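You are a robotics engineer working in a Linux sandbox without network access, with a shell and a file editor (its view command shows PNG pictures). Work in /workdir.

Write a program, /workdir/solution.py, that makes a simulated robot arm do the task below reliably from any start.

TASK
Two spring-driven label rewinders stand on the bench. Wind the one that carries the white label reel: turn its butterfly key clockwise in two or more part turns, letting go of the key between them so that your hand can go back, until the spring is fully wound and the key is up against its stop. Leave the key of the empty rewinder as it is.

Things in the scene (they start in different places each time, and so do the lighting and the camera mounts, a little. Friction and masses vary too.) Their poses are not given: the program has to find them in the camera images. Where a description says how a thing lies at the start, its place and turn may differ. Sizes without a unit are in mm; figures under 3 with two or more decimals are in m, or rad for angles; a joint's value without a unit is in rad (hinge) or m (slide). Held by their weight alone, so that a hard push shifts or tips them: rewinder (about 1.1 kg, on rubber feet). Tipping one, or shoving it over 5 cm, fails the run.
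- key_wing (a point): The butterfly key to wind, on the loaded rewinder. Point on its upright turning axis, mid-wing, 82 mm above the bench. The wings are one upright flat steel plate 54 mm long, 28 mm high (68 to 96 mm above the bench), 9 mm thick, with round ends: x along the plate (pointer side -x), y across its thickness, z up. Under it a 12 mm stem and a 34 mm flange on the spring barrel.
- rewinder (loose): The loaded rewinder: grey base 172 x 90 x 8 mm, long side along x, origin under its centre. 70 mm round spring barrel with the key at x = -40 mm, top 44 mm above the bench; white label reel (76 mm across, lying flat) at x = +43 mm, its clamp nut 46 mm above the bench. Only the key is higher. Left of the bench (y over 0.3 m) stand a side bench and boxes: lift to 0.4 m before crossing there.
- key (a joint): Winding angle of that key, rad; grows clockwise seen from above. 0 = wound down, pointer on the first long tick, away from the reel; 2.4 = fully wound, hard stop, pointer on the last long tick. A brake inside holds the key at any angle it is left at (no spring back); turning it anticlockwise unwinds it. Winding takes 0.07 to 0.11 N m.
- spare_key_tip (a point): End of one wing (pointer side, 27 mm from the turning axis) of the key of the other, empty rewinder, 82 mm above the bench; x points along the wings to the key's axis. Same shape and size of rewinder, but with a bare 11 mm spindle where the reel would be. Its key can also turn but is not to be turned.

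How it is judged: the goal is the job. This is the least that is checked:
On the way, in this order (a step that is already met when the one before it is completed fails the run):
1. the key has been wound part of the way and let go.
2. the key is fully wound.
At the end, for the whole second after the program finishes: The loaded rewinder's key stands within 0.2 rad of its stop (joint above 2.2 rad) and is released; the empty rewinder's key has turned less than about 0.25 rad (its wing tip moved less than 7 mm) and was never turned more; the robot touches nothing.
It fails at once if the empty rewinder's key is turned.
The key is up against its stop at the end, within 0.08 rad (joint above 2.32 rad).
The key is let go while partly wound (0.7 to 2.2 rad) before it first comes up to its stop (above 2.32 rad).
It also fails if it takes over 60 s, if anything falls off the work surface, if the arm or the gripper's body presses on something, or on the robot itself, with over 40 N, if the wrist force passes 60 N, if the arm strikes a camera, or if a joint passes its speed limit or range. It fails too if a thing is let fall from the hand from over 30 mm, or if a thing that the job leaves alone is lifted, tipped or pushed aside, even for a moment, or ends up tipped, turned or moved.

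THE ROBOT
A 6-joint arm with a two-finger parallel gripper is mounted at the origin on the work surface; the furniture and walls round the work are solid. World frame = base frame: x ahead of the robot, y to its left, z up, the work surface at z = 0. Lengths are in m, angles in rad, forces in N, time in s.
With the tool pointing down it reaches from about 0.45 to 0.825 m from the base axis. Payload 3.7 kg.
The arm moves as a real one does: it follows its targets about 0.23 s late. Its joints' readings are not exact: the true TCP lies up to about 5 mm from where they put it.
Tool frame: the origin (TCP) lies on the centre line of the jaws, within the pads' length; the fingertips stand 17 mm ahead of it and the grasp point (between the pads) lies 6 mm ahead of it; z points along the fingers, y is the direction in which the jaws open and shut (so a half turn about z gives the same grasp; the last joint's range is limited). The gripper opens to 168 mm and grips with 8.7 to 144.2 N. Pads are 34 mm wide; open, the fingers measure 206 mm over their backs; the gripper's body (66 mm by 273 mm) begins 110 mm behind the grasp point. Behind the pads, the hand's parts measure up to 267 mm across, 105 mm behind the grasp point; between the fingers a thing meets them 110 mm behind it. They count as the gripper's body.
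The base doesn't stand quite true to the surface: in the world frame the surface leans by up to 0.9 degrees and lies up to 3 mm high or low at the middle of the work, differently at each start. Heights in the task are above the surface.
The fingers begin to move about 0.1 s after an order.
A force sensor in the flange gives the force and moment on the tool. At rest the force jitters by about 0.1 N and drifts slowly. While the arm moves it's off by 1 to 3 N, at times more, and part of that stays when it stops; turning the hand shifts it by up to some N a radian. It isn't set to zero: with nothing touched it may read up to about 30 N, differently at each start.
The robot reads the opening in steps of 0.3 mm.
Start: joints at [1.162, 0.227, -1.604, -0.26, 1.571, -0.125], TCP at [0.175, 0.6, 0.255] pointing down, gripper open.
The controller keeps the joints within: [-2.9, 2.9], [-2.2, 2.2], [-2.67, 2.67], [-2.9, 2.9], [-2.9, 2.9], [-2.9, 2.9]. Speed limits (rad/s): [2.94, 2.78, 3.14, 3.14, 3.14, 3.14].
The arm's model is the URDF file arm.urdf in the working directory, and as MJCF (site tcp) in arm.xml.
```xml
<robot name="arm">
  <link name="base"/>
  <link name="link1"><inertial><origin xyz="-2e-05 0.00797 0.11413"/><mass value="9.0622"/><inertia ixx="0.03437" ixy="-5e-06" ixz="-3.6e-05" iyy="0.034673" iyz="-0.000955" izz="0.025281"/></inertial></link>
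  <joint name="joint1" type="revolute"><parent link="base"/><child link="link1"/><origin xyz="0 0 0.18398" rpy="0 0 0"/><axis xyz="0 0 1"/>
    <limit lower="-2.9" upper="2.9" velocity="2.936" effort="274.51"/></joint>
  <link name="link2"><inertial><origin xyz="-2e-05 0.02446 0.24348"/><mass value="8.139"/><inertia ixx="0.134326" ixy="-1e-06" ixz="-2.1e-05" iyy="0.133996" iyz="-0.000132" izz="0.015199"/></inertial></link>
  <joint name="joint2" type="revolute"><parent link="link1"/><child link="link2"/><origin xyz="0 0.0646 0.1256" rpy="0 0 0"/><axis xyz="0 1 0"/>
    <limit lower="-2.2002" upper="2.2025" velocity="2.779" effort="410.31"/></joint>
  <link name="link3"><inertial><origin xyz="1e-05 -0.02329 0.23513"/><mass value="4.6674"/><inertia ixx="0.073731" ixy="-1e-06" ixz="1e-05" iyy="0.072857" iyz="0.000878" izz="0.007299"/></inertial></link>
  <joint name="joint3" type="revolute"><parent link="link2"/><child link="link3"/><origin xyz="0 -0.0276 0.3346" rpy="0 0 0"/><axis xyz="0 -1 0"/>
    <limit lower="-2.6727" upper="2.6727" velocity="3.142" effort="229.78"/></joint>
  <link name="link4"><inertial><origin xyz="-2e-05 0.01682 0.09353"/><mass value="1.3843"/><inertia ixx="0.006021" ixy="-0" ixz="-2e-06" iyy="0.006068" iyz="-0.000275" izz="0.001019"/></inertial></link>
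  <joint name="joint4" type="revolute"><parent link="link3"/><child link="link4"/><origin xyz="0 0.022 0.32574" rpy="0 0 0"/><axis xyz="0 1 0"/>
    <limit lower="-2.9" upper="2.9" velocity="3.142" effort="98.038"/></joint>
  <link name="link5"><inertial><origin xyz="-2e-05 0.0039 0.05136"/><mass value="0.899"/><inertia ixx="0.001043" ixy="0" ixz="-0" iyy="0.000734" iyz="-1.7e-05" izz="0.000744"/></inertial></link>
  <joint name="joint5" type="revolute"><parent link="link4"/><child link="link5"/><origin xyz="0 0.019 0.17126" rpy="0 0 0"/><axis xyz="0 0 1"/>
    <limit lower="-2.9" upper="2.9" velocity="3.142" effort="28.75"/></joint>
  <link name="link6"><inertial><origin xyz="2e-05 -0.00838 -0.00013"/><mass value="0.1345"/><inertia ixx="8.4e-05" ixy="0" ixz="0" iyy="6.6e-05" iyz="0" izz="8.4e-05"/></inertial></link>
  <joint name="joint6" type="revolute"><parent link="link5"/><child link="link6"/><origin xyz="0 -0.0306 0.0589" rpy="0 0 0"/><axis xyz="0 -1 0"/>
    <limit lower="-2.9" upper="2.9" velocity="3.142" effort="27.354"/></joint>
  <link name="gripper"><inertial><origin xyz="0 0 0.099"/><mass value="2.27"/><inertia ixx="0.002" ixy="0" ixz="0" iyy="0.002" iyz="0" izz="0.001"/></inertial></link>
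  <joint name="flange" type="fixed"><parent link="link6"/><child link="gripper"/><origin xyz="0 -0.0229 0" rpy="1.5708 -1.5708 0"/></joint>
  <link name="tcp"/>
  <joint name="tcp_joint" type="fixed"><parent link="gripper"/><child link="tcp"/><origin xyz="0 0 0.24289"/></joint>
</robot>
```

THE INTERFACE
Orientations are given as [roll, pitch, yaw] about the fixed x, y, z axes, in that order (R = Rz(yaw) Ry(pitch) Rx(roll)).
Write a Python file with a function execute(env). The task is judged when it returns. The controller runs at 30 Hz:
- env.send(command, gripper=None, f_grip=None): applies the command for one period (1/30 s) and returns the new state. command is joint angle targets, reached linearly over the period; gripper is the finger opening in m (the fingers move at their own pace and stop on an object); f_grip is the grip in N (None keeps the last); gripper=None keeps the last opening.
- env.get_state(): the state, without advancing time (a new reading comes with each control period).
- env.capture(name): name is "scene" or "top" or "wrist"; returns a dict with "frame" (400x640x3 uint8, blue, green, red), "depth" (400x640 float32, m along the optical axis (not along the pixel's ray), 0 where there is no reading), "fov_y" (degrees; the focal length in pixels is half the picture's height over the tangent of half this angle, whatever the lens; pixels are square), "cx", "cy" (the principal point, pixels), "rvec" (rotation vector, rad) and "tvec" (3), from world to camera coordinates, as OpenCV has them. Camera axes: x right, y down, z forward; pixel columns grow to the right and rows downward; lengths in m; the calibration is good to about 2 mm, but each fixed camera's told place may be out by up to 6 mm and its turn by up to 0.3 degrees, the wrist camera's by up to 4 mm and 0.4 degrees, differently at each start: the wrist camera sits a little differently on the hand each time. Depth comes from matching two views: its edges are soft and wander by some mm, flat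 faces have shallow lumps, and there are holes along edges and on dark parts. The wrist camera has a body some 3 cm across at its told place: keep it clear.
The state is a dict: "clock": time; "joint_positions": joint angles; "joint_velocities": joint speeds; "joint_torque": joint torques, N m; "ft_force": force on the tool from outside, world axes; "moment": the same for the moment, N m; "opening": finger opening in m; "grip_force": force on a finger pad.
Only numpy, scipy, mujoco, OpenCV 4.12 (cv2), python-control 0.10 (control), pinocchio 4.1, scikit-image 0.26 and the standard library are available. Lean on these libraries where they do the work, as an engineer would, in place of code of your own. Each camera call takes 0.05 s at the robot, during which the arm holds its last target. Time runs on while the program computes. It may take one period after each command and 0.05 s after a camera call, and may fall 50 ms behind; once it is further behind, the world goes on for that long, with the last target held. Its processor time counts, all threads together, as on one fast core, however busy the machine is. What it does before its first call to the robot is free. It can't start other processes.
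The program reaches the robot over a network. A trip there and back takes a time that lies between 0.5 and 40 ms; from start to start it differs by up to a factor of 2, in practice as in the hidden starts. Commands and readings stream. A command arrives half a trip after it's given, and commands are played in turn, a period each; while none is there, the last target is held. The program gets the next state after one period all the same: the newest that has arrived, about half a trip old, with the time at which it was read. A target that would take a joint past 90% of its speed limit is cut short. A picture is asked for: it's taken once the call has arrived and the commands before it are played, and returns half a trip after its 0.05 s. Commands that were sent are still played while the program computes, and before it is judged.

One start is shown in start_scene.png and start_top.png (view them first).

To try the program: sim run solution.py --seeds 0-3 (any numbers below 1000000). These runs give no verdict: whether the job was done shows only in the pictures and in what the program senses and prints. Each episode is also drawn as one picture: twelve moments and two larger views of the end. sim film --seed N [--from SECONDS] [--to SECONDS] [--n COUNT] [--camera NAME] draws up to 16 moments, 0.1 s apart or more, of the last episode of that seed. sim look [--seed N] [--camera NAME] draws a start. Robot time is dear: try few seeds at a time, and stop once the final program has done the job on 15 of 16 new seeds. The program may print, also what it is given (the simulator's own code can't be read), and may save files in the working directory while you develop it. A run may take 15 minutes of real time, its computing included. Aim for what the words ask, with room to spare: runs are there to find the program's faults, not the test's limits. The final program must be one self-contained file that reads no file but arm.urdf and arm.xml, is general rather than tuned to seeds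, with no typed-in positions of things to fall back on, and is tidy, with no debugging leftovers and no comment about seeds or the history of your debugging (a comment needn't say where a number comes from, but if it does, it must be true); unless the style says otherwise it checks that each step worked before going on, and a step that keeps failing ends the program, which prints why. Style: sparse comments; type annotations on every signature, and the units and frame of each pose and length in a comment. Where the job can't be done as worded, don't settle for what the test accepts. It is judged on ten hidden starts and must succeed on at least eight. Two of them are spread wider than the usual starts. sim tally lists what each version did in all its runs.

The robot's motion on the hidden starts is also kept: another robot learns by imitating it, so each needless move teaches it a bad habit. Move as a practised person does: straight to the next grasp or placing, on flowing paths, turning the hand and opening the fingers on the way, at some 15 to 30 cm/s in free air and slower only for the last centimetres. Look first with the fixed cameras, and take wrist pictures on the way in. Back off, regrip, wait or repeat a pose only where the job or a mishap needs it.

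View /workdir/start_scene.png

View /workdir/start_top.png

```bash
cd /workdir; ls -la; cat arm.xml; sim --help; nproc
```

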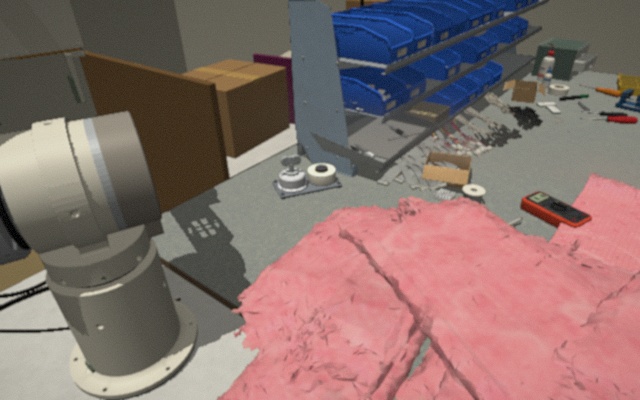

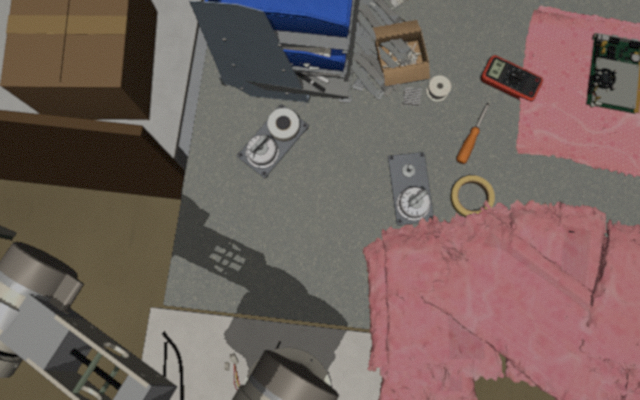

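```text
total 812
drwxr-xr-x  3 agent agent   4096 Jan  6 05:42 .
drwxr-xr-x 23 root  root    4096 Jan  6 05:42 ..
-rw-r--r--  1 agent agent   3055 Jan  1  1970 arm.urdf
-rw-r--r--  1 agent agent   2089 Jan  1  1970 arm.xml
drwxr-xr-x  2 agent agent   4096 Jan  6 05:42 pics
-rw-r--r--  1 agent agent 414535 Jan  1  1970 start_scene.png
-rw-r--r--  1 agent agent 389162 Jan  1  1970 start_top.png
<mujoco model="arm">
  <compiler angle="radian" eulerseq="XYZ"/>
  <worldbody>
    <body name="link1" pos="0 0 0.18398" euler="0 0 0">
      <joint name="joint1" axis="0 0 1" range="-2.9 2.9" armature="11.4"/>
      <inertial pos="-2e-05 0.00797 0.11413" mass="9.0622" fullinertia="0.03437 0.034673 0.025281 -5e-06 -3.6e-05 -0.000955"/>
      <body name="link2" pos="0 0.0646 0.1256" euler="0 0 0">
        <joint name="joint2" axis="0 1 0" range="-2.2002 2.2025" armature="19.7"/>
        <inertial pos="-2e-05 0.02446 0.24348" mass="8.139" fullinertia="0.134326 0.133996 0.015199 -1e-06 -2.1e-05 -0.000132"/>
        <body name="link3" pos="0 -0.0276 0.3346" euler="0 0 0">
          <joint name="joint3" axis="0 -1 0" range="-2.6727 2.6727" armature="4.2"/>
          <inertial pos="1e-05 -0.02329 0.23513" mass="4.6674" fullinertia="0.073731 0.072857 0.007299 -1e-06 1e-05 0.000878"/>
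          <body name="link4" pos="0 0.022 0.32574" euler="0 0 0">
            <joint name="joint4" axis="0 1 0" range="-2.9 2.9" armature="0.714"/>
            <inertial pos="-2e-05 0.01682 0.09353" mass="1.3843" fullinertia="0.006021 0.006068 0.001019 -0 -2e-06 -0.000275"/>
            <body name="link5" pos="0 0.019 0.17126" euler="0 0 0">
              <joint name="joint5" axis="0 0 1" range="-2.9 2.9" armature="0.157"/>
              <inertial pos="-2e-05 0.0039 0.05136" mass="0.899" fullinertia="0.001043 0.000734 0.000744 0 -0 -1.7e-05"/>
              <body name="link6" pos="0 -0.0306 0.0589" euler="0 0 0">
                <joint name="joint6" axis="0 -1 0" range="-2.9 2.9" armature="0.141"/>
                <inertial pos="2e-05 -0.00838 -0.00013" mass="0.1345" fullinertia="8.4e-05 6.6e-05 8.4e-05 0 0 0"/>
                <body name="gripper" pos="0 -0.0229 0" euler="1.5708 -1.5708 0">
                  <inertial pos="0 0 0.099" mass="2.27" diaginertia="0.002 0.002 0.001"/>
                  <site name="tcp" pos="0 0 0.24289"/>
                </body>
              </body>
            </body>
          </body>
        </body>
      </body>
    </body>
  </worldbody>
</mujoco>usage: sim [-h] {run,look,film,tally} ...

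positional arguments:
  {run,look,film,tally}

options:
  -h, --help            show this help message and exit
4
```

```bash
cd /workdir; for c in run look film tally; do sim $c --help; done; ls pics; for s in 1 2 3 4 5 6; do sim look --seed $s --camera top; done; sim look --seed 1 --camera wrist; ls pics
```

```text
usage: sim run [-h] [--seeds SEEDS] [--film] program

positional arguments:
  program

options:
  -h, --help     show this help message and exit
  --seeds SEEDS
  --film
usage: sim look [-h] [--seed SEED] [--camera CAMERA]

options:
  -h, --help       show this help message and exit
  --seed SEED
  --camera CAMERA
usage: sim film [-h] [--seed SEED] [--from START] [--to STOP] [--n N]
                [--camera CAMERA]

options:
  -h, --help       show this help message and exit
  --seed SEED
  --from START
  --to STOP
  --n N
  --camera CAMERA
usage: sim tally [-h] [program]

positional arguments:
  program

options:
  -h, --help  show this help message and exit
picture: /workdir/pics/look_1.png
picture: /workdir/pics/look_2.png
picture: /workdir/pics/look_3.png
picture: /workdir/pics/look_4.png
picture: /workdir/pics/look_5.png
picture: /workdir/pics/look_6.png
picture: /workdir/pics/look_7.png
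look_1.png
look_2.png
look_3.png
look_4.png
look_5.png
look_6.png
look_7.png
```

```bash
cd /workdir; python -c "
import cv2,numpy as np
I=[cv2.imread(f'pics/look_{i}.png') for i in range(1,8)];print([i.shape for i in I])
cv2.imwrite('m.png',np.vstack([np.hstack(I[k:k+2]) for k in (0,2,4)]))"
```

View /workdir/m.png

View /workdir/pics/look_7.png

```text
[(400, 640, 3), (400, 640, 3), (400, 640, 3), (400, 640, 3), (400, 640, 3), (400, 640, 3), (400, 640, 3)]
```

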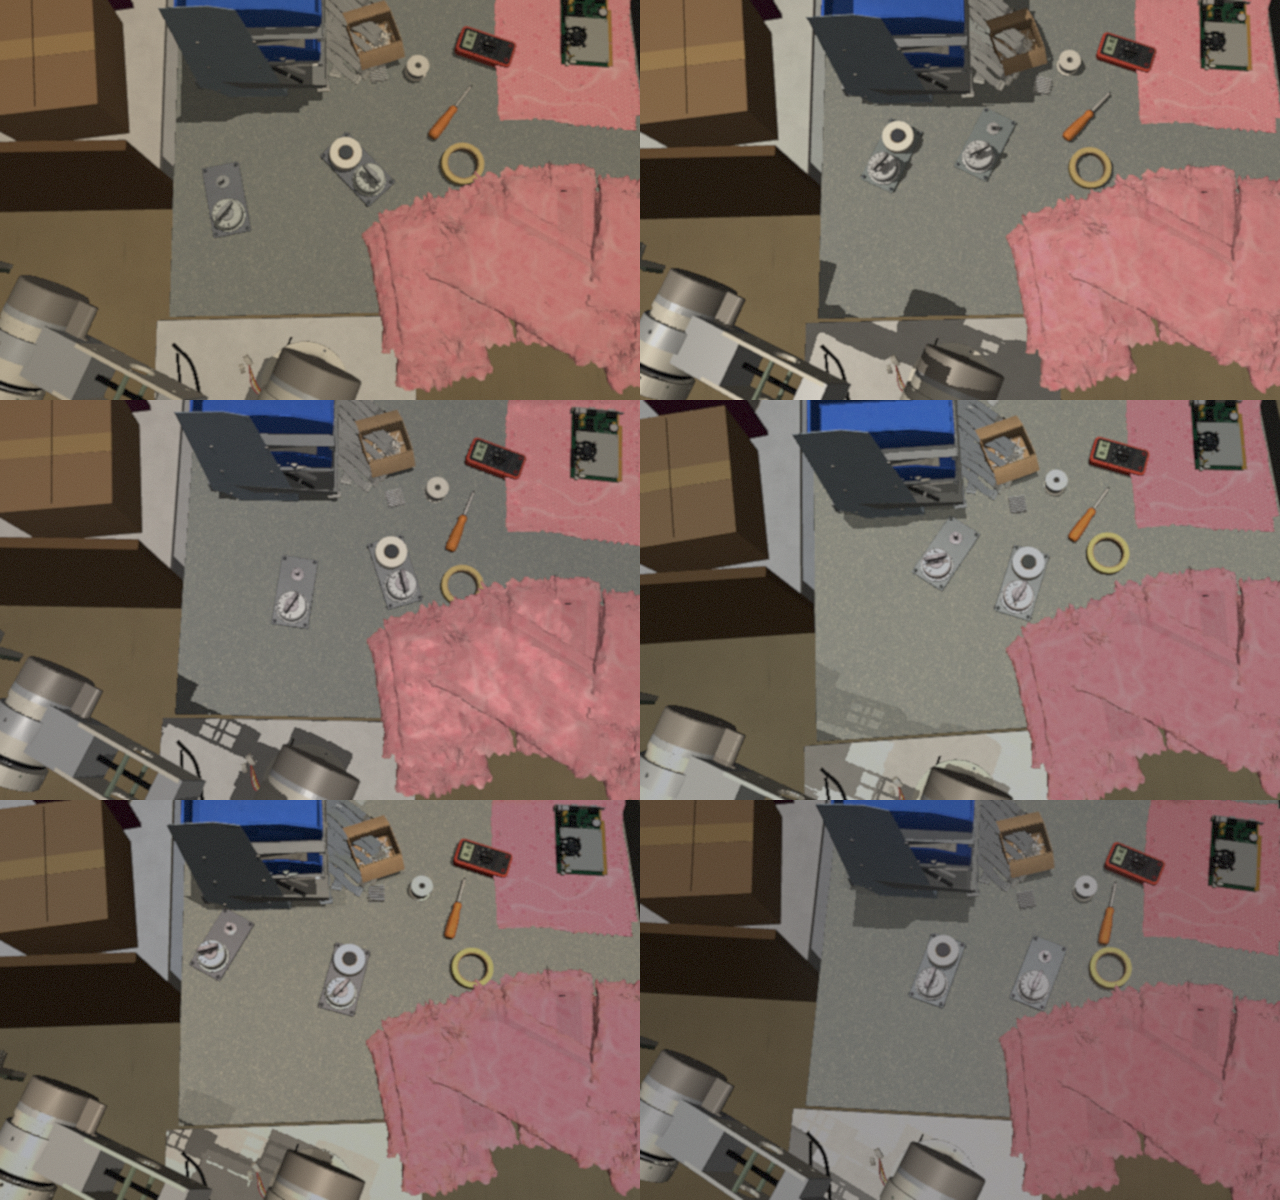

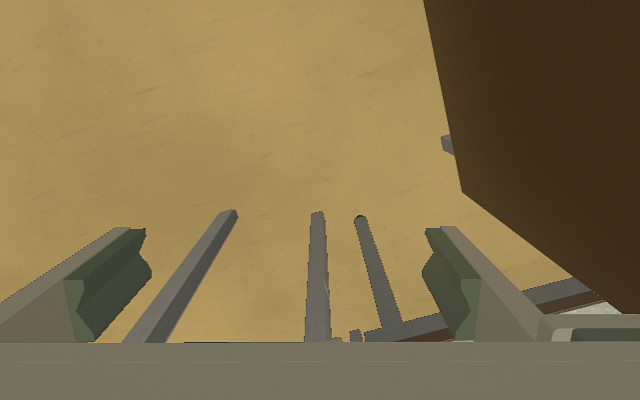

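```bash
cd /workdir; mkdir -p data; cat > grab.py <<'E'
import pickle,time,os
def execute(env):
    d={n:env.capture(n) for n in ('top','scene','wrist')}
    d['state']=env.get_state()
    print(d['state'])
    for n in ('top','scene','wrist'): print(n,{k:v for k,v in d[n].items() if k not in('frame','depth')})
    pickle.dump(d,open(f'data/s_{time.time_ns()}.pkl','wb'))
E
sim run grab.py --seeds 1-4; ls data
```

```text
seed 1: ran (1.45 s)
  peaks (forces smoothed over 0.04 s; joint_speed as a share of its limit): {'wrist_N': 0.02, 'joint_speed': 0.0}
  printed:
    {'clock': 0.15, 'joint_positions': array([ 1.16191383,  0.22722615, -1.60496938, -0.25953568,  1.57081332,
           -0.12509864]), 'joint_velocities': array([ 5.28832211e-04,  5.57691404e-04,  5.18076864e-04,  9.38686838e-05,
           -1.31028130e-04, -6.79981577e-04]), 'joint_torque': array([-5.94086379e-01, -4.45704779e+01,  3.36860414e+01, -8.73891450e+00,
           -5.16372126e-02, -1.42855969e-02]), 'ft_force': array([ 1.49512772, -9.24353639, -4.13423986]), 'moment': array([-0.10649253,  0.02383533, -0.10769651]), 'grip_force': 0.0, 'opening': 0.16811199999999998}
    top {'fov_y': 38.18107820887904, 'cx': 320.14531500621865, 'cy': 188.3109865012564, 'rvec': array([ 2.1091633 , -2.14862879,  0.20007252]), 'tvec': array([-0.02743388,  0.44198568,  1.30149558])}
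    scene {'fov_y': 50.77745191361158, 'cx': 321.6620298120557, 'cy': 203.74038260753284, 'rvec': array([ 1.92175962, -0.9432201 ,  0.53001813]), 'tvec': array([-0.31171119,  0.24626639,  0.6671212 ])}
    wrist {'fov_y': 54.34731799617745, 'cx': 323.22682524995037, 'cy': 197.50413664077806, 'rvec': array([-2.82444598,  0.4027753 ,  0.06028108]), 'tvec': array([-0.02068125,  0.56168119,  0.64521849])}
seed 2: ran (1.46 s)
  peaks (forces smoothed over 0.04 s; joint_speed as a share of its limit): {'wrist_N': 0.04, 'joint_speed': 0.0}
  printed:
    {'clock': 0.1583, 'joint_positions': array([ 1.16189223,  0.22723427, -1.60495424, -0.25952616,  1.57079755,
           -0.12510209]), 'joint_velocities': array([-5.27872777e-04, -1.82119621e-05,  3.31684499e-04, -4.80168335e-04,
            8.19827943e-04,  2.20030969e-04]), 'joint_torque': array([-3.49082502e-03, -4.52597576e+01,  3.35544232e+01, -8.74241221e+00,
            4.69324890e-02, -1.32692482e-02]), 'ft_force': array([ -0.59272293,  -3.27109981, -13.73100115]), 'moment': array([ 0.11649655,  0.1903116 , -0.04811952]), 'grip_force': 0.0, 'opening': 0.16811199999999998}
    top {'fov_y': 38.18107820887904, 'cx': 320.14531500621865, 'cy': 188.3109865012564, 'rvec': array([ 2.07252749, -2.12833486,  0.2106182 ]), 'tvec': array([-0.0188946 ,  0.458175  ,  1.31739912])}
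    scene {'fov_y': 50.77745191361158, 'cx': 321.6620298120557, 'cy': 203.74038260753284, 'rvec': array([ 1.91846633, -0.93380785,  0.53816478]), 'tvec': array([-0.3156419 ,  0.22212591,  0.69309514])}
    wrist {'fov_y': 54.34731799617745, 'cx': 323.22682524995037, 'cy': 197.50413664077806, 'rvec': array([-2.82443711,  0.40278763,  0.06027158]), 'tvec': array([-0.02068373,  0.56168321,  0.64521565])}
seed 3: ran (1.46 s)
  peaks (forces smoothed over 0.04 s; joint_speed as a share of its limit): {'wrist_N': 0.04, 'joint_speed': 0.0}
  printed:
    {'clock': 0.1583, 'joint_positions': array([ 1.16188598,  0.22723584, -1.60495256, -0.25953095,  1.57079359,
           -0.12510427]), 'joint_velocities': array([ 0.00040787, -0.00019655, -0.00020622,  0.00060089, -0.0004986 ,
           -0.00018773]), 'joint_torque': array([ 6.01987367e-01, -4.52714018e+01,  3.35213921e+01, -8.71632286e+00,
           -2.44656150e-02,  2.49235738e-02]), 'ft_force': array([4.46801552, 0.29411702, 0.59589053]), 'moment': array([ 0.01275253, -0.06761681, -0.02880484]), 'grip_force': 0.0, 'opening': 0.16811199999999998}
    top {'fov_y': 38.18107820887904, 'cx': 320.14531500621865, 'cy': 188.3109865012564, 'rvec': array([ 2.1245232 , -2.08579198,  0.22267847]), 'tvec': array([-0.03939348,  0.45308623,  1.30747217])}
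    scene {'fov_y': 50.77745191361158, 'cx': 321.6620298120557, 'cy': 203.74038260753284, 'rvec': array([ 1.93135446, -0.87645311,  0.55804607]), 'tvec': array([-0.30737038,  0.22238698,  0.68239975])}
    wrist {'fov_y': 54.34731799617745, 'cx': 323.22682524995037, 'cy': 197.50413664077806, 'rvec': array([-2.82443431,  0.40279991,  0.06026389]), 'tvec': array([-0.02069018,  0.5616805 ,  0.6452198 ])}
seed 4: ran (1.45 s)
  peaks (forces smoothed over 0.04 s; joint_speed as a share of its limit): {'wrist_N': 0.03, 'joint_speed': 0.0}
  printed:
    {'clock': 0.15, 'joint_positions': array([ 1.16190503,  0.22722945, -1.60495334, -0.25954287,  1.57081536,
           -0.12509846]), 'joint_velocities': array([-0.00052027, -0.00016959, -0.00052625,  0.00021133,  0.00023902,
           -0.00044578]), 'joint_torque': array([-4.38226391e-01, -4.46586292e+01,  3.36966314e+01, -8.73659728e+00,
           -4.50069275e-02,  2.18618219e-02]), 'ft_force': array([-11.31122113,  -1.06494789,  -3.22976665]), 'moment': array([ 0.01214317,  0.36394029, -0.13398039]), 'grip_force': 0.0, 'opening': 0.16811199999999998}
    top {'fov_y': 38.18107820887904, 'cx': 320.14531500621865, 'cy': 188.3109865012564, 'rvec': array([ 2.03534428, -2.18570445,  0.22889406]), 'tvec': array([-0.00675722,  0.47859207,  1.28699492])}
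    scene {'fov_y': 50.77745191361158, 'cx': 321.6620298120557, 'cy': 203.74038260753284, 'rvec': array([ 1.95357122, -0.9580622 ,  0.53250007]), 'tvec': array([-0.3127568 ,  0.24109398,  0.68558579])}
    wrist {'fov_y': 54.34731799617745, 'cx': 323.22682524995037, 'cy': 197.50413664077806, 'rvec': array([-2.82444495,  0.40277908,  0.06027589]), 'tvec': array([-0.02068371,  0.56168007,  0.64521846])}
4 run
s_1799214206580759786.pkl
s_1799214206661143267.pkl
s_1799214206776497523.pkl
s_1799214207338002089.pkl
```

```bash
cd /workdir; cat > an.py <<'E'
import pickle,glob,cv2,numpy as np,mujoco
import matplotlib
E
python an.py; cat > an.py <<'E'
import pickle,glob,cv2,numpy as np,mujoco
np.set_printoptions(precision=4,suppress=True)
def cloud(c):
    d=c['depth'];f=200/np.tan(np.radians(c['fov_y'])/2)
    v,u=np.mgrid[:400,:640]
    P=np.stack([(u-c['cx'])/f*d,(v-c['cy'])/f*d,d],-1)
    R=cv2.Rodrigues(c['rvec'])[0]
    return (P-c['tvec'])@R, -R.T@c['tvec']
m=mujoco.MjModel.from_xml_path('arm.xml');D=mujoco.MjData(m)
def fk(q):
    D.qpos[:]=q;mujoco.mj_kinematics(m,D);return D.site_xpos[0].copy(),D.site_xmat[0].reshape(3,3).copy()
def col(z,lo,hi,ok):
    im=cv2.applyColorMap(np.uint8(np.clip((z-lo)/(hi-lo),0,1)*255),cv2.COLORMAP_TURBO);im[~ok]=0;return im
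if __name__=='__main__':
  rows=[]
  for fn in sorted(glob.glob('data/s_*'))[:2]:
    d=pickle.load(open(fn,'rb'))
    p,R=fk(d['state']['joint_positions']);print(p,R)
    for n in ('top','scene','wrist'):
        P,o=cloud(d[n]);print(n,o)
    Rc=cv2.Rodrigues(d['wrist']['rvec'])[0];print('cam in tool',R.T@(o-p),R.T@Rc.T)
    P,o=cloud(d['top']);ok=d['top']['depth']>0
    rows.append(np.hstack([d['top']['frame'],col(P[...,2],-.02,.11,ok),col(P[...,2],0,.7,ok)]))
    for v,u in[(150,60),(150,120),(20,180),(50,60),(80,230),(300,180),(100,180)]:print(v,u,P[v,u])
  P,o=cloud(d['scene']);ok=d['scene']['depth']>0
  rows.append(np.hstack([d['scene']['frame'],col(P[...,2],-.02,.11,ok),col(P[...,2],0,.7,ok)]))
  cv2.imwrite('m.png',np.vstack(rows))
E
python an.py
```

View /workdir/m.png

```text
[0.1748 0.5996 0.2546] [[ 0.28    0.96   -0.0008]
 [ 0.96   -0.28   -0.0017]
 [-0.0018 -0.0003 -1.    ]]
top [ 0.1992 -0.0255  1.36  ]
scene [-0.1616 -0.53    0.5439]
wrist [0.2225 0.6884 0.4569]
cam in tool [ 0.0983  0.0208 -0.2025] [[ 0.0004 -0.9585 -0.2851]
 [ 1.      0.0005 -0.0005]
 [ 0.0006 -0.2851  0.9585]]
150 60 [0.4879 0.4757 0.2546]
150 120 [0.4851 0.3571 0.2573]
20 180 [0.688  0.2126 0.3939]
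50 60 [0.7254 0.5179 0.1919]
80 230 [0.6859 0.1665 0.1022]
300 180 [0.1926 0.2922 0.0015]
100 180 [ 0.6784  0.3063 -0.0075]
[0.1748 0.5996 0.2546] [[ 0.28    0.96   -0.0007]
 [ 0.96   -0.28   -0.0017]
 [-0.0018 -0.0002 -1.    ]]
top [ 0.1634 -0.0405  1.374 ]
scene [-0.1876 -0.5398  0.532 ]
wrist [0.2225 0.6884 0.4569]
cam in tool [ 0.0983  0.0208 -0.2025] [[ 0.0004 -0.9585 -0.2851]
 [ 1.      0.0005 -0.0005]
 [ 0.0006 -0.2851  0.9585]]
150 60 [0.4819 0.4994 0.2416]
150 120 [0.4833 0.3759 0.2444]
20 180 [0.6942 0.2331 0.3922]
50 60 [0.7229 0.5469 0.1971]
80 230 [0.6838 0.179  0.1379]
300 180 [ 0.1915  0.293  -0.0053]
100 180 [ 0.8737  0.4588 -0.4938]
```

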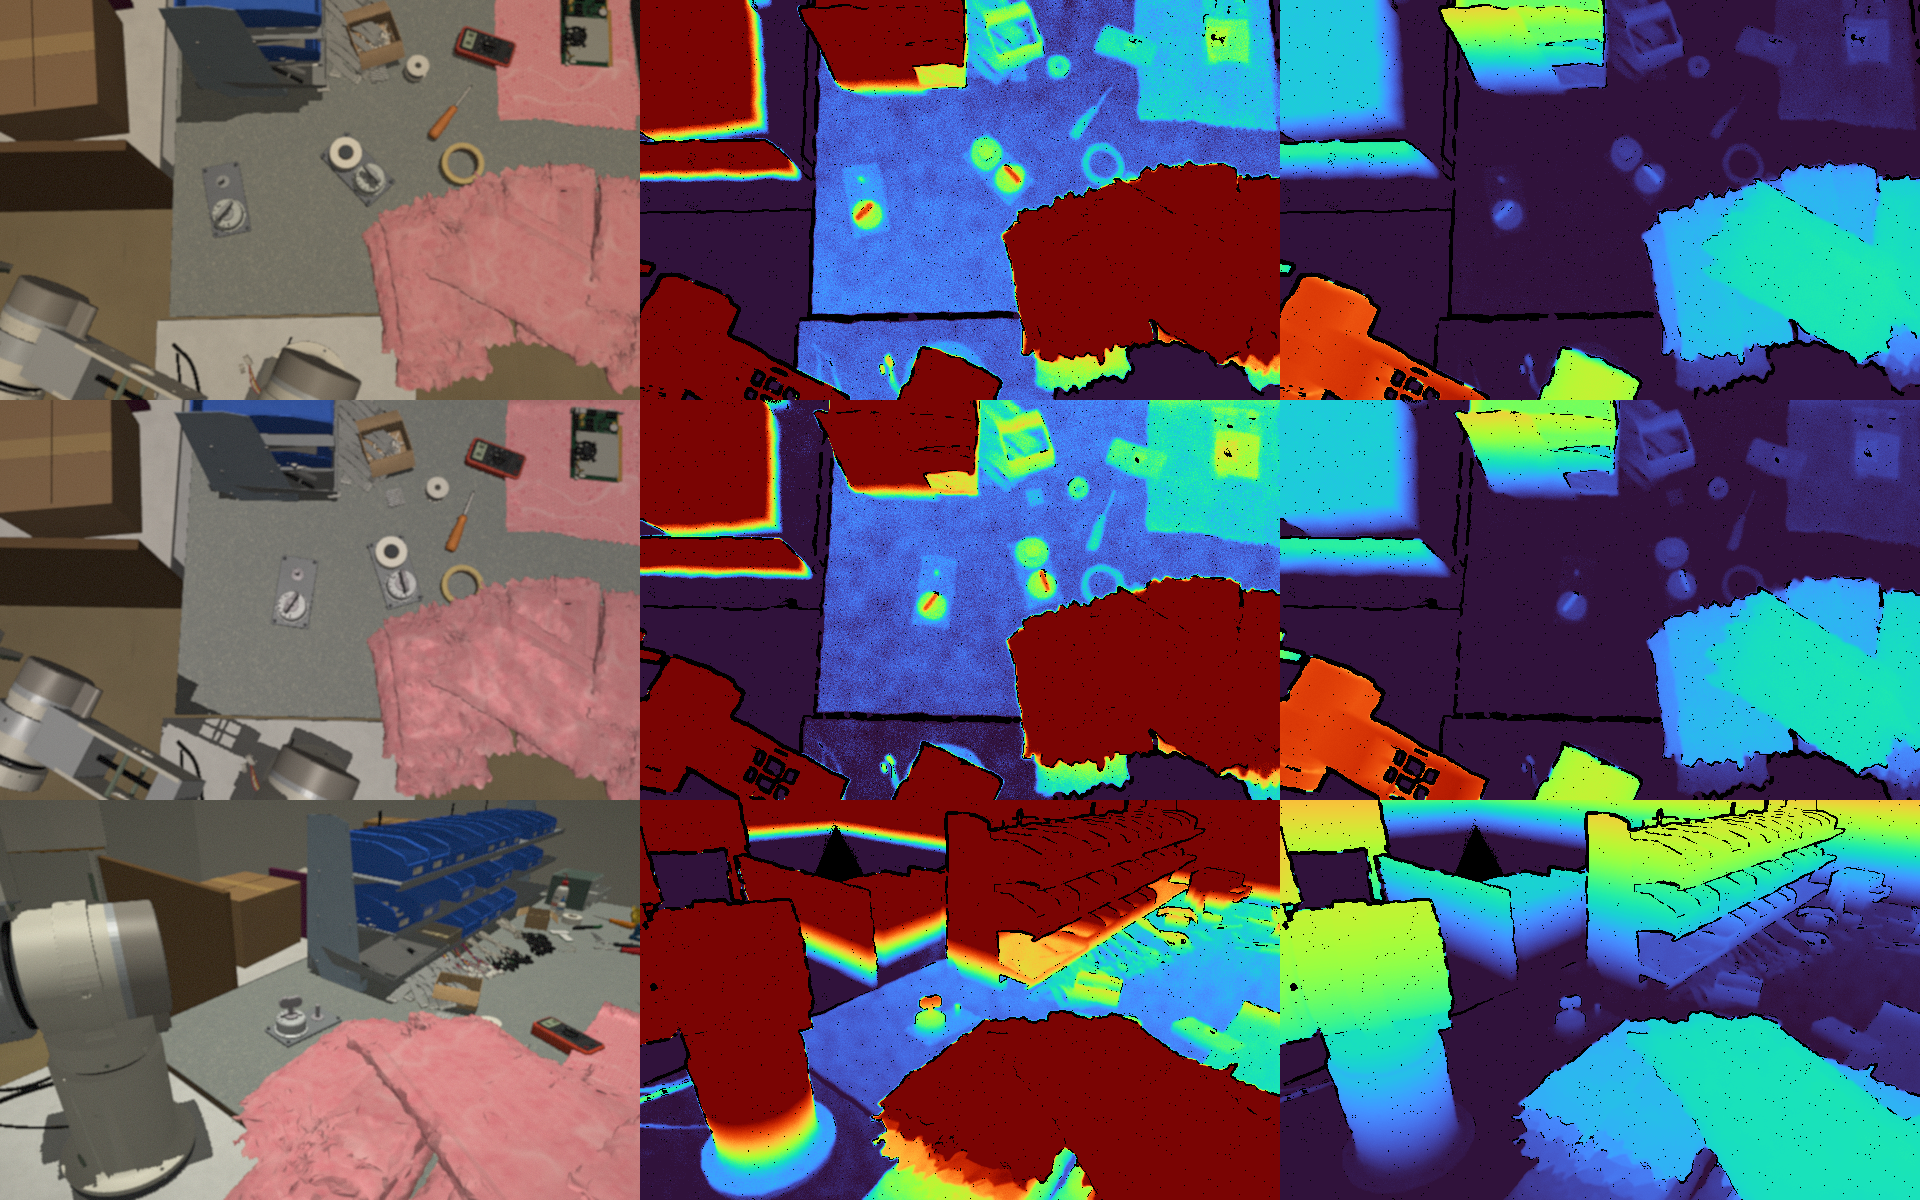

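```bash
cd /workdir; cat > an2.py <<'E'
from an import *
rows=[]
for fn in sorted(glob.glob('data/s_*')):
    d=pickle.load(open(fn,'rb'))
    H=np.full((500,550),-1.,np.float32)
    for n in('top','scene'):
        P,o=cloud(d[n]);P=P[d[n]['depth']>0]
        i=((0.95-P[:,0])/.002).astype(int);j=((0.65-P[:,1])/.002).astype(int)
        k=(i>=0)&(i<500)&(j>=0)&(j<550)
        np.maximum.at(H,(i[k],j[k]),P[k,2])
    H=cv2.dilate(H,np.ones((2,2)))
    im=col(H,0,.4,H>-1)
    for x in np.arange(0,.95,.1):
        i=int((.95-x)/.002);cv2.line(im,(0,i),(550,i),(128,128,128));cv2.putText(im,f'{x:.1f}',(0,i),0,.4,(255,255,255))
    for y in np.arange(-.4,.65,.1):
        j=int((.65-y)/.002);cv2.line(im,(j,0),(j,500),(128,128,128));cv2.putText(im,f'{y:.1f}',(j,10),0,.4,(255,255,255))
    rows.append(im)
bar=col(np.tile(np.linspace(0,.4,1100),(20,1)),0,.4,np.ones((20,1100),bool))
cv2.imwrite('m.png',cv2.resize(np.vstack([np.hstack(rows[:2]),np.hstack(rows[2:]),bar]),None,fx=1.4,fy=1.4))
E
python an2.py
```

View /workdir/m.png

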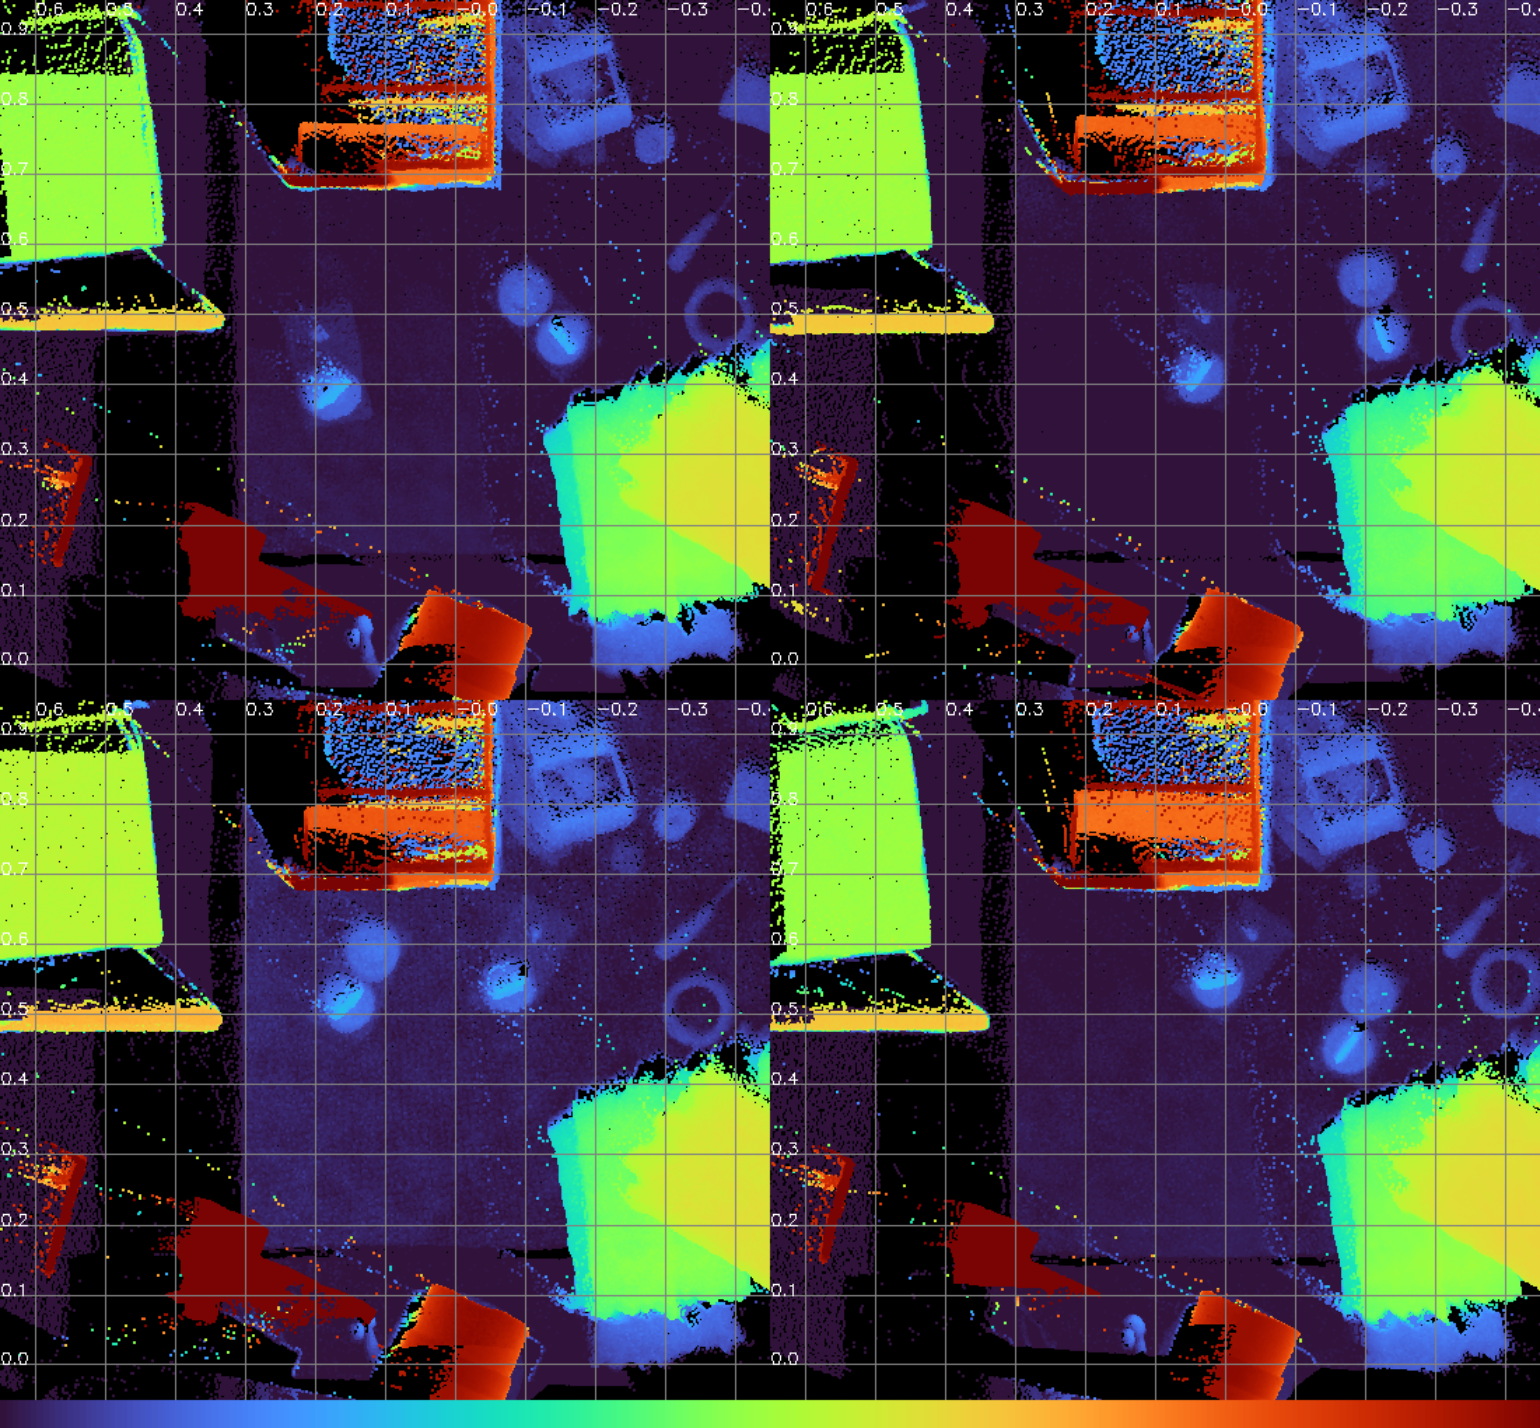

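```bash
cd /workdir; rm pics/*; for s in $(seq 10 33); do sim look --seed $s --camera top >/dev/null; done; python -c "
import cv2,numpy as np,glob,re
F=sorted(glob.glob('pics/look_*'),key=lambda f:int(re.findall(r'\d+',f)[0]))
I=[cv2.imread(f)[50:290,130:530] for f in F]
for k,i in enumerate(I): cv2.putText(i,str(10+k),(5,230),0,.7,(255,255,255),2)
cv2.imwrite('m.png',np.vstack([np.hstack(I[k:k+4]) for k in range(0,24,4)]))"
```

View /workdir/m.png

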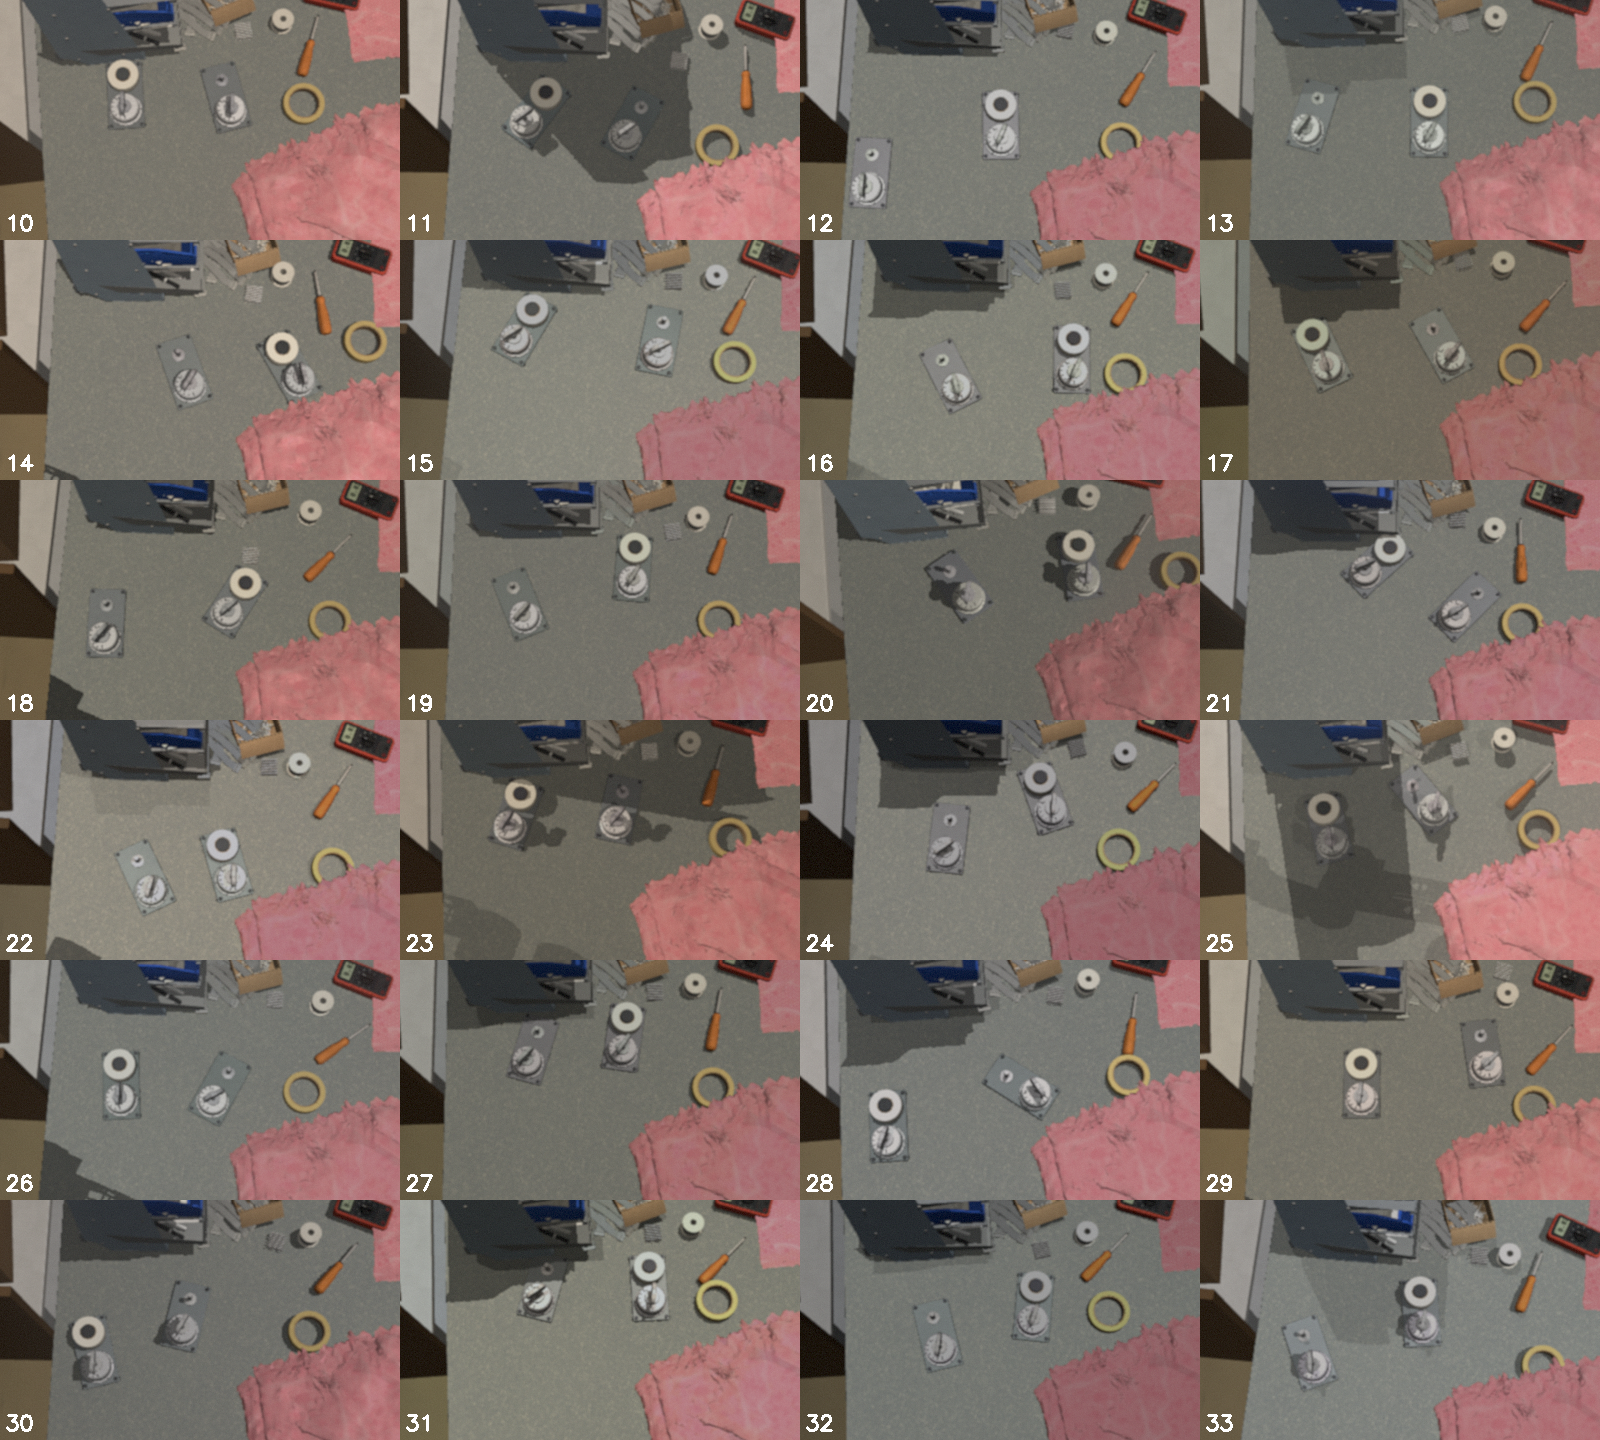

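```bash
cd /workdir; sed -i '/print/d' grab.py; i=0; for s in 3 1 2 4; do :; done; for s in 10 14 21 28 20; do sim run grab.py --seeds $s >/dev/null; mv data/$(ls data | grep '^s_' | sort | tail -1) data/t_$s.pkl; done; ls data
cat > an3.py <<'E'
from an import *
from scipy import ndimage as ni
rows=[]
for fn in sorted(glob.glob('data/[st]_*')):
    d=pickle.load(open(fn,'rb'))
    P,o=cloud(d['top']);ok=d['top']['depth']>0
    z=P[...,2]
    msk=ok&(z>.072)&(z<.115)&(P[...,0]>.3)&(P[...,0]<.66)&(abs(P[...,1])<.32)
    L,n=ni.label(msk)
    for k in range(1,n+1):
        Q=P[L==k]
        if not 25<len(Q)<200: continue
        c=Q.mean(0);w,v=np.linalg.eigh(np.cov(Q[:,:2].T))
        print(fn,len(Q),c,np.sqrt(w),np.degrees(np.arctan2(v[1,1],v[0,1]))%180)
        O=P[ok&(z>.18)&(z<.45)];O=O[np.linalg.norm(O[:,:2]-c[:2],axis=1)<.25]
        if not len(O): continue
        out=[]
        for a in np.radians(np.arange(0,180,15)):
            u=(O[:,:2]-c[:2])@[np.cos(a),np.sin(a)];v_=(O[:,:2]-c[:2])@[-np.sin(a),np.cos(a)]
            dd=np.stack([abs(u)-.1365,abs(v_)-.033,.195-O[:,2]],1)
            s=np.linalg.norm(np.maximum(dd,0),axis=1)+np.minimum(dd.max(1),0)
            out.append(int(np.sort(s)[min(3,len(s)-1)]*1000))
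        print('    ',out)
E
python an3.py
```

```text
s_1799214206580759786.pkl
s_1799214206661143267.pkl
s_1799214206776497523.pkl
s_1799214207338002089.pkl
t_10.pkl
t_14.pkl
t_20.pkl
t_21.pkl
t_28.pkl
data/s_1799214206580759786.pkl 104 [ 0.4644 -0.1528  0.0842] [0.0035 0.013 ] 41.86935433933428
     [60, 45, 33, 35, 33, 39, 51, 74, 108, 136, 124, 92]
data/s_1799214206580759786.pkl 122 [0.3854 0.1807 0.0845] [0.0038 0.0132] 135.7872176418384
     [130, 97, 67, 52, 56, 53, 72, 105, 136, 154, 160, 152]
data/s_1799214206580759786.pkl 56 [ 0.3276 -0.1355  0.1005] [0.0038 0.0131] 144.43643843407403
     [43, 19, 10, -4, -14, -17, -11, 5, 22, 54, 71, 70]
data/s_1799214206661143267.pkl 84 [ 0.4694 -0.2234  0.0825] [0.0031 0.0129] 20.483190639757538
     [27, 3, 3, 0, 3, 2, 17, 50, 80, 95, 79, 46]
data/s_1799214206661143267.pkl 78 [0.4139 0.0372 0.0815] [0.0029 0.0124] 143.71493989922985
data/s_1799214206661143267.pkl 101 [ 0.3306 -0.1537  0.105 ] [0.005  0.0166] 143.7845303253753
     [62, 37, 6, -2, -12, -12, -7, 1, 20, 52, 70, 71]
data/s_1799214206776497523.pkl 108 [ 0.542  -0.0768  0.0874] [0.0041 0.0128] 110.53089453171268
     [15, 18, 18, 32, 55, 83, 115, 122, 113, 95, 68, 33]
data/s_1799214206776497523.pkl 156 [0.5179 0.1538 0.0886] [0.0054 0.0144] 133.29608163523454
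     [32, 29, 34, 50, 72, 47, 45, 44, 48, 50, 35, 30]
data/s_1799214206776497523.pkl 26 [ 0.3357 -0.1388  0.0978] [0.0028 0.0086] 150.2931582744269
     [38, 15, 11, 1, -15, -16, -6, 8, 24, 58, 72, 62]
data/s_1799214207338002089.pkl 143 [0.5474 0.0117 0.0854] [0.0044 0.0145] 101.29047519623046
     [3, 0, 6, 14, 37, 68, 101, 89, 62, 28, 6, 1]
data/s_1799214207338002089.pkl 86 [ 0.4532 -0.1729  0.0853] [0.0026 0.0139] 143.47503251898885
     [38, 30, 17, 19, 17, 25, 32, 58, 91, 116, 90, 57]
data/t_10.pkl 92 [0.5597 0.0963 0.0851] [0.0033 0.0137] 172.1001136439129
     [-8, -7, -2, 9, 32, 61, 95, 67, 38, 14, 0, -9]
data/t_10.pkl 92 [ 0.5235 -0.1576  0.0832] [0.0033 0.013 ] 167.20645583227807
     [86, 67, 70, 66, 74, 76, 93, 120, 154, 169, 150, 117]
data/t_14.pkl 127 [ 0.4782 -0.2793  0.0871] [0.0039 0.0142] 5.084517817188896
     [-12, -14, -20, -23, -16, 3, 25, 43, 54, 54, 30, 0]
data/t_14.pkl 92 [ 0.463  -0.0207  0.0852] [0.0031 0.0131] 149.51453209186792
     [88, 86, 90, 100, 120, 149, 183, 181, 154, 120, 94, 86]
data/t_14.pkl 53 [ 0.3312 -0.14    0.1007] [0.0047 0.0171] 154.0778254171086
     [27, 14, 7, -4, -18, -19, -10, 0, 20, 51, 64, 50]
data/t_20.pkl 116 [ 0.5326 -0.288   0.09  ] [0.0036 0.0158] 167.4181687171157
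     [16, 1, 1, 0, 21, 53, 77, 93, 102, 80, 55, 33]
data/t_20.pkl 111 [ 0.5196 -0.0058  0.0865] [0.0035 0.0144] 160.32855908076016
     [30, 27, 32, 43, 63, 92, 126, 120, 93, 59, 34, 27]
data/t_21.pkl 123 [0.6081 0.0249 0.0893] [0.004  0.0133] 110.25228591486814
     [-32, -32, -31, -24, -7, 17, 49, 39, 15, -13, -30, -32]
data/t_21.pkl 111 [ 0.4995 -0.1943  0.089 ] [0.004  0.0136] 120.40217493623173
     [19, 16, 16, 20, 21, 23, 46, 77, 105, 77, 45, 25]
data/t_28.pkl 120 [ 0.4715 -0.1533  0.0871] [0.0042 0.0133] 31.156661955643983
     [45, 28, 32, 29, 34, 42, 53, 77, 110, 125, 103, 76]
data/t_28.pkl 143 [0.381  0.2014 0.0884] [0.0045 0.0139] 160.67622454468517
     [111, 79, 47, 37, 40, 40, 66, 101, 93, 92, 90, 95]
data/t_28.pkl 53 [ 0.3289 -0.1376  0.0993] [0.0066 0.0158] 155.73909312145548
     [30, 13, 9, -5, -18, -19, -10, 4, 20, 38, 47, 51]
```

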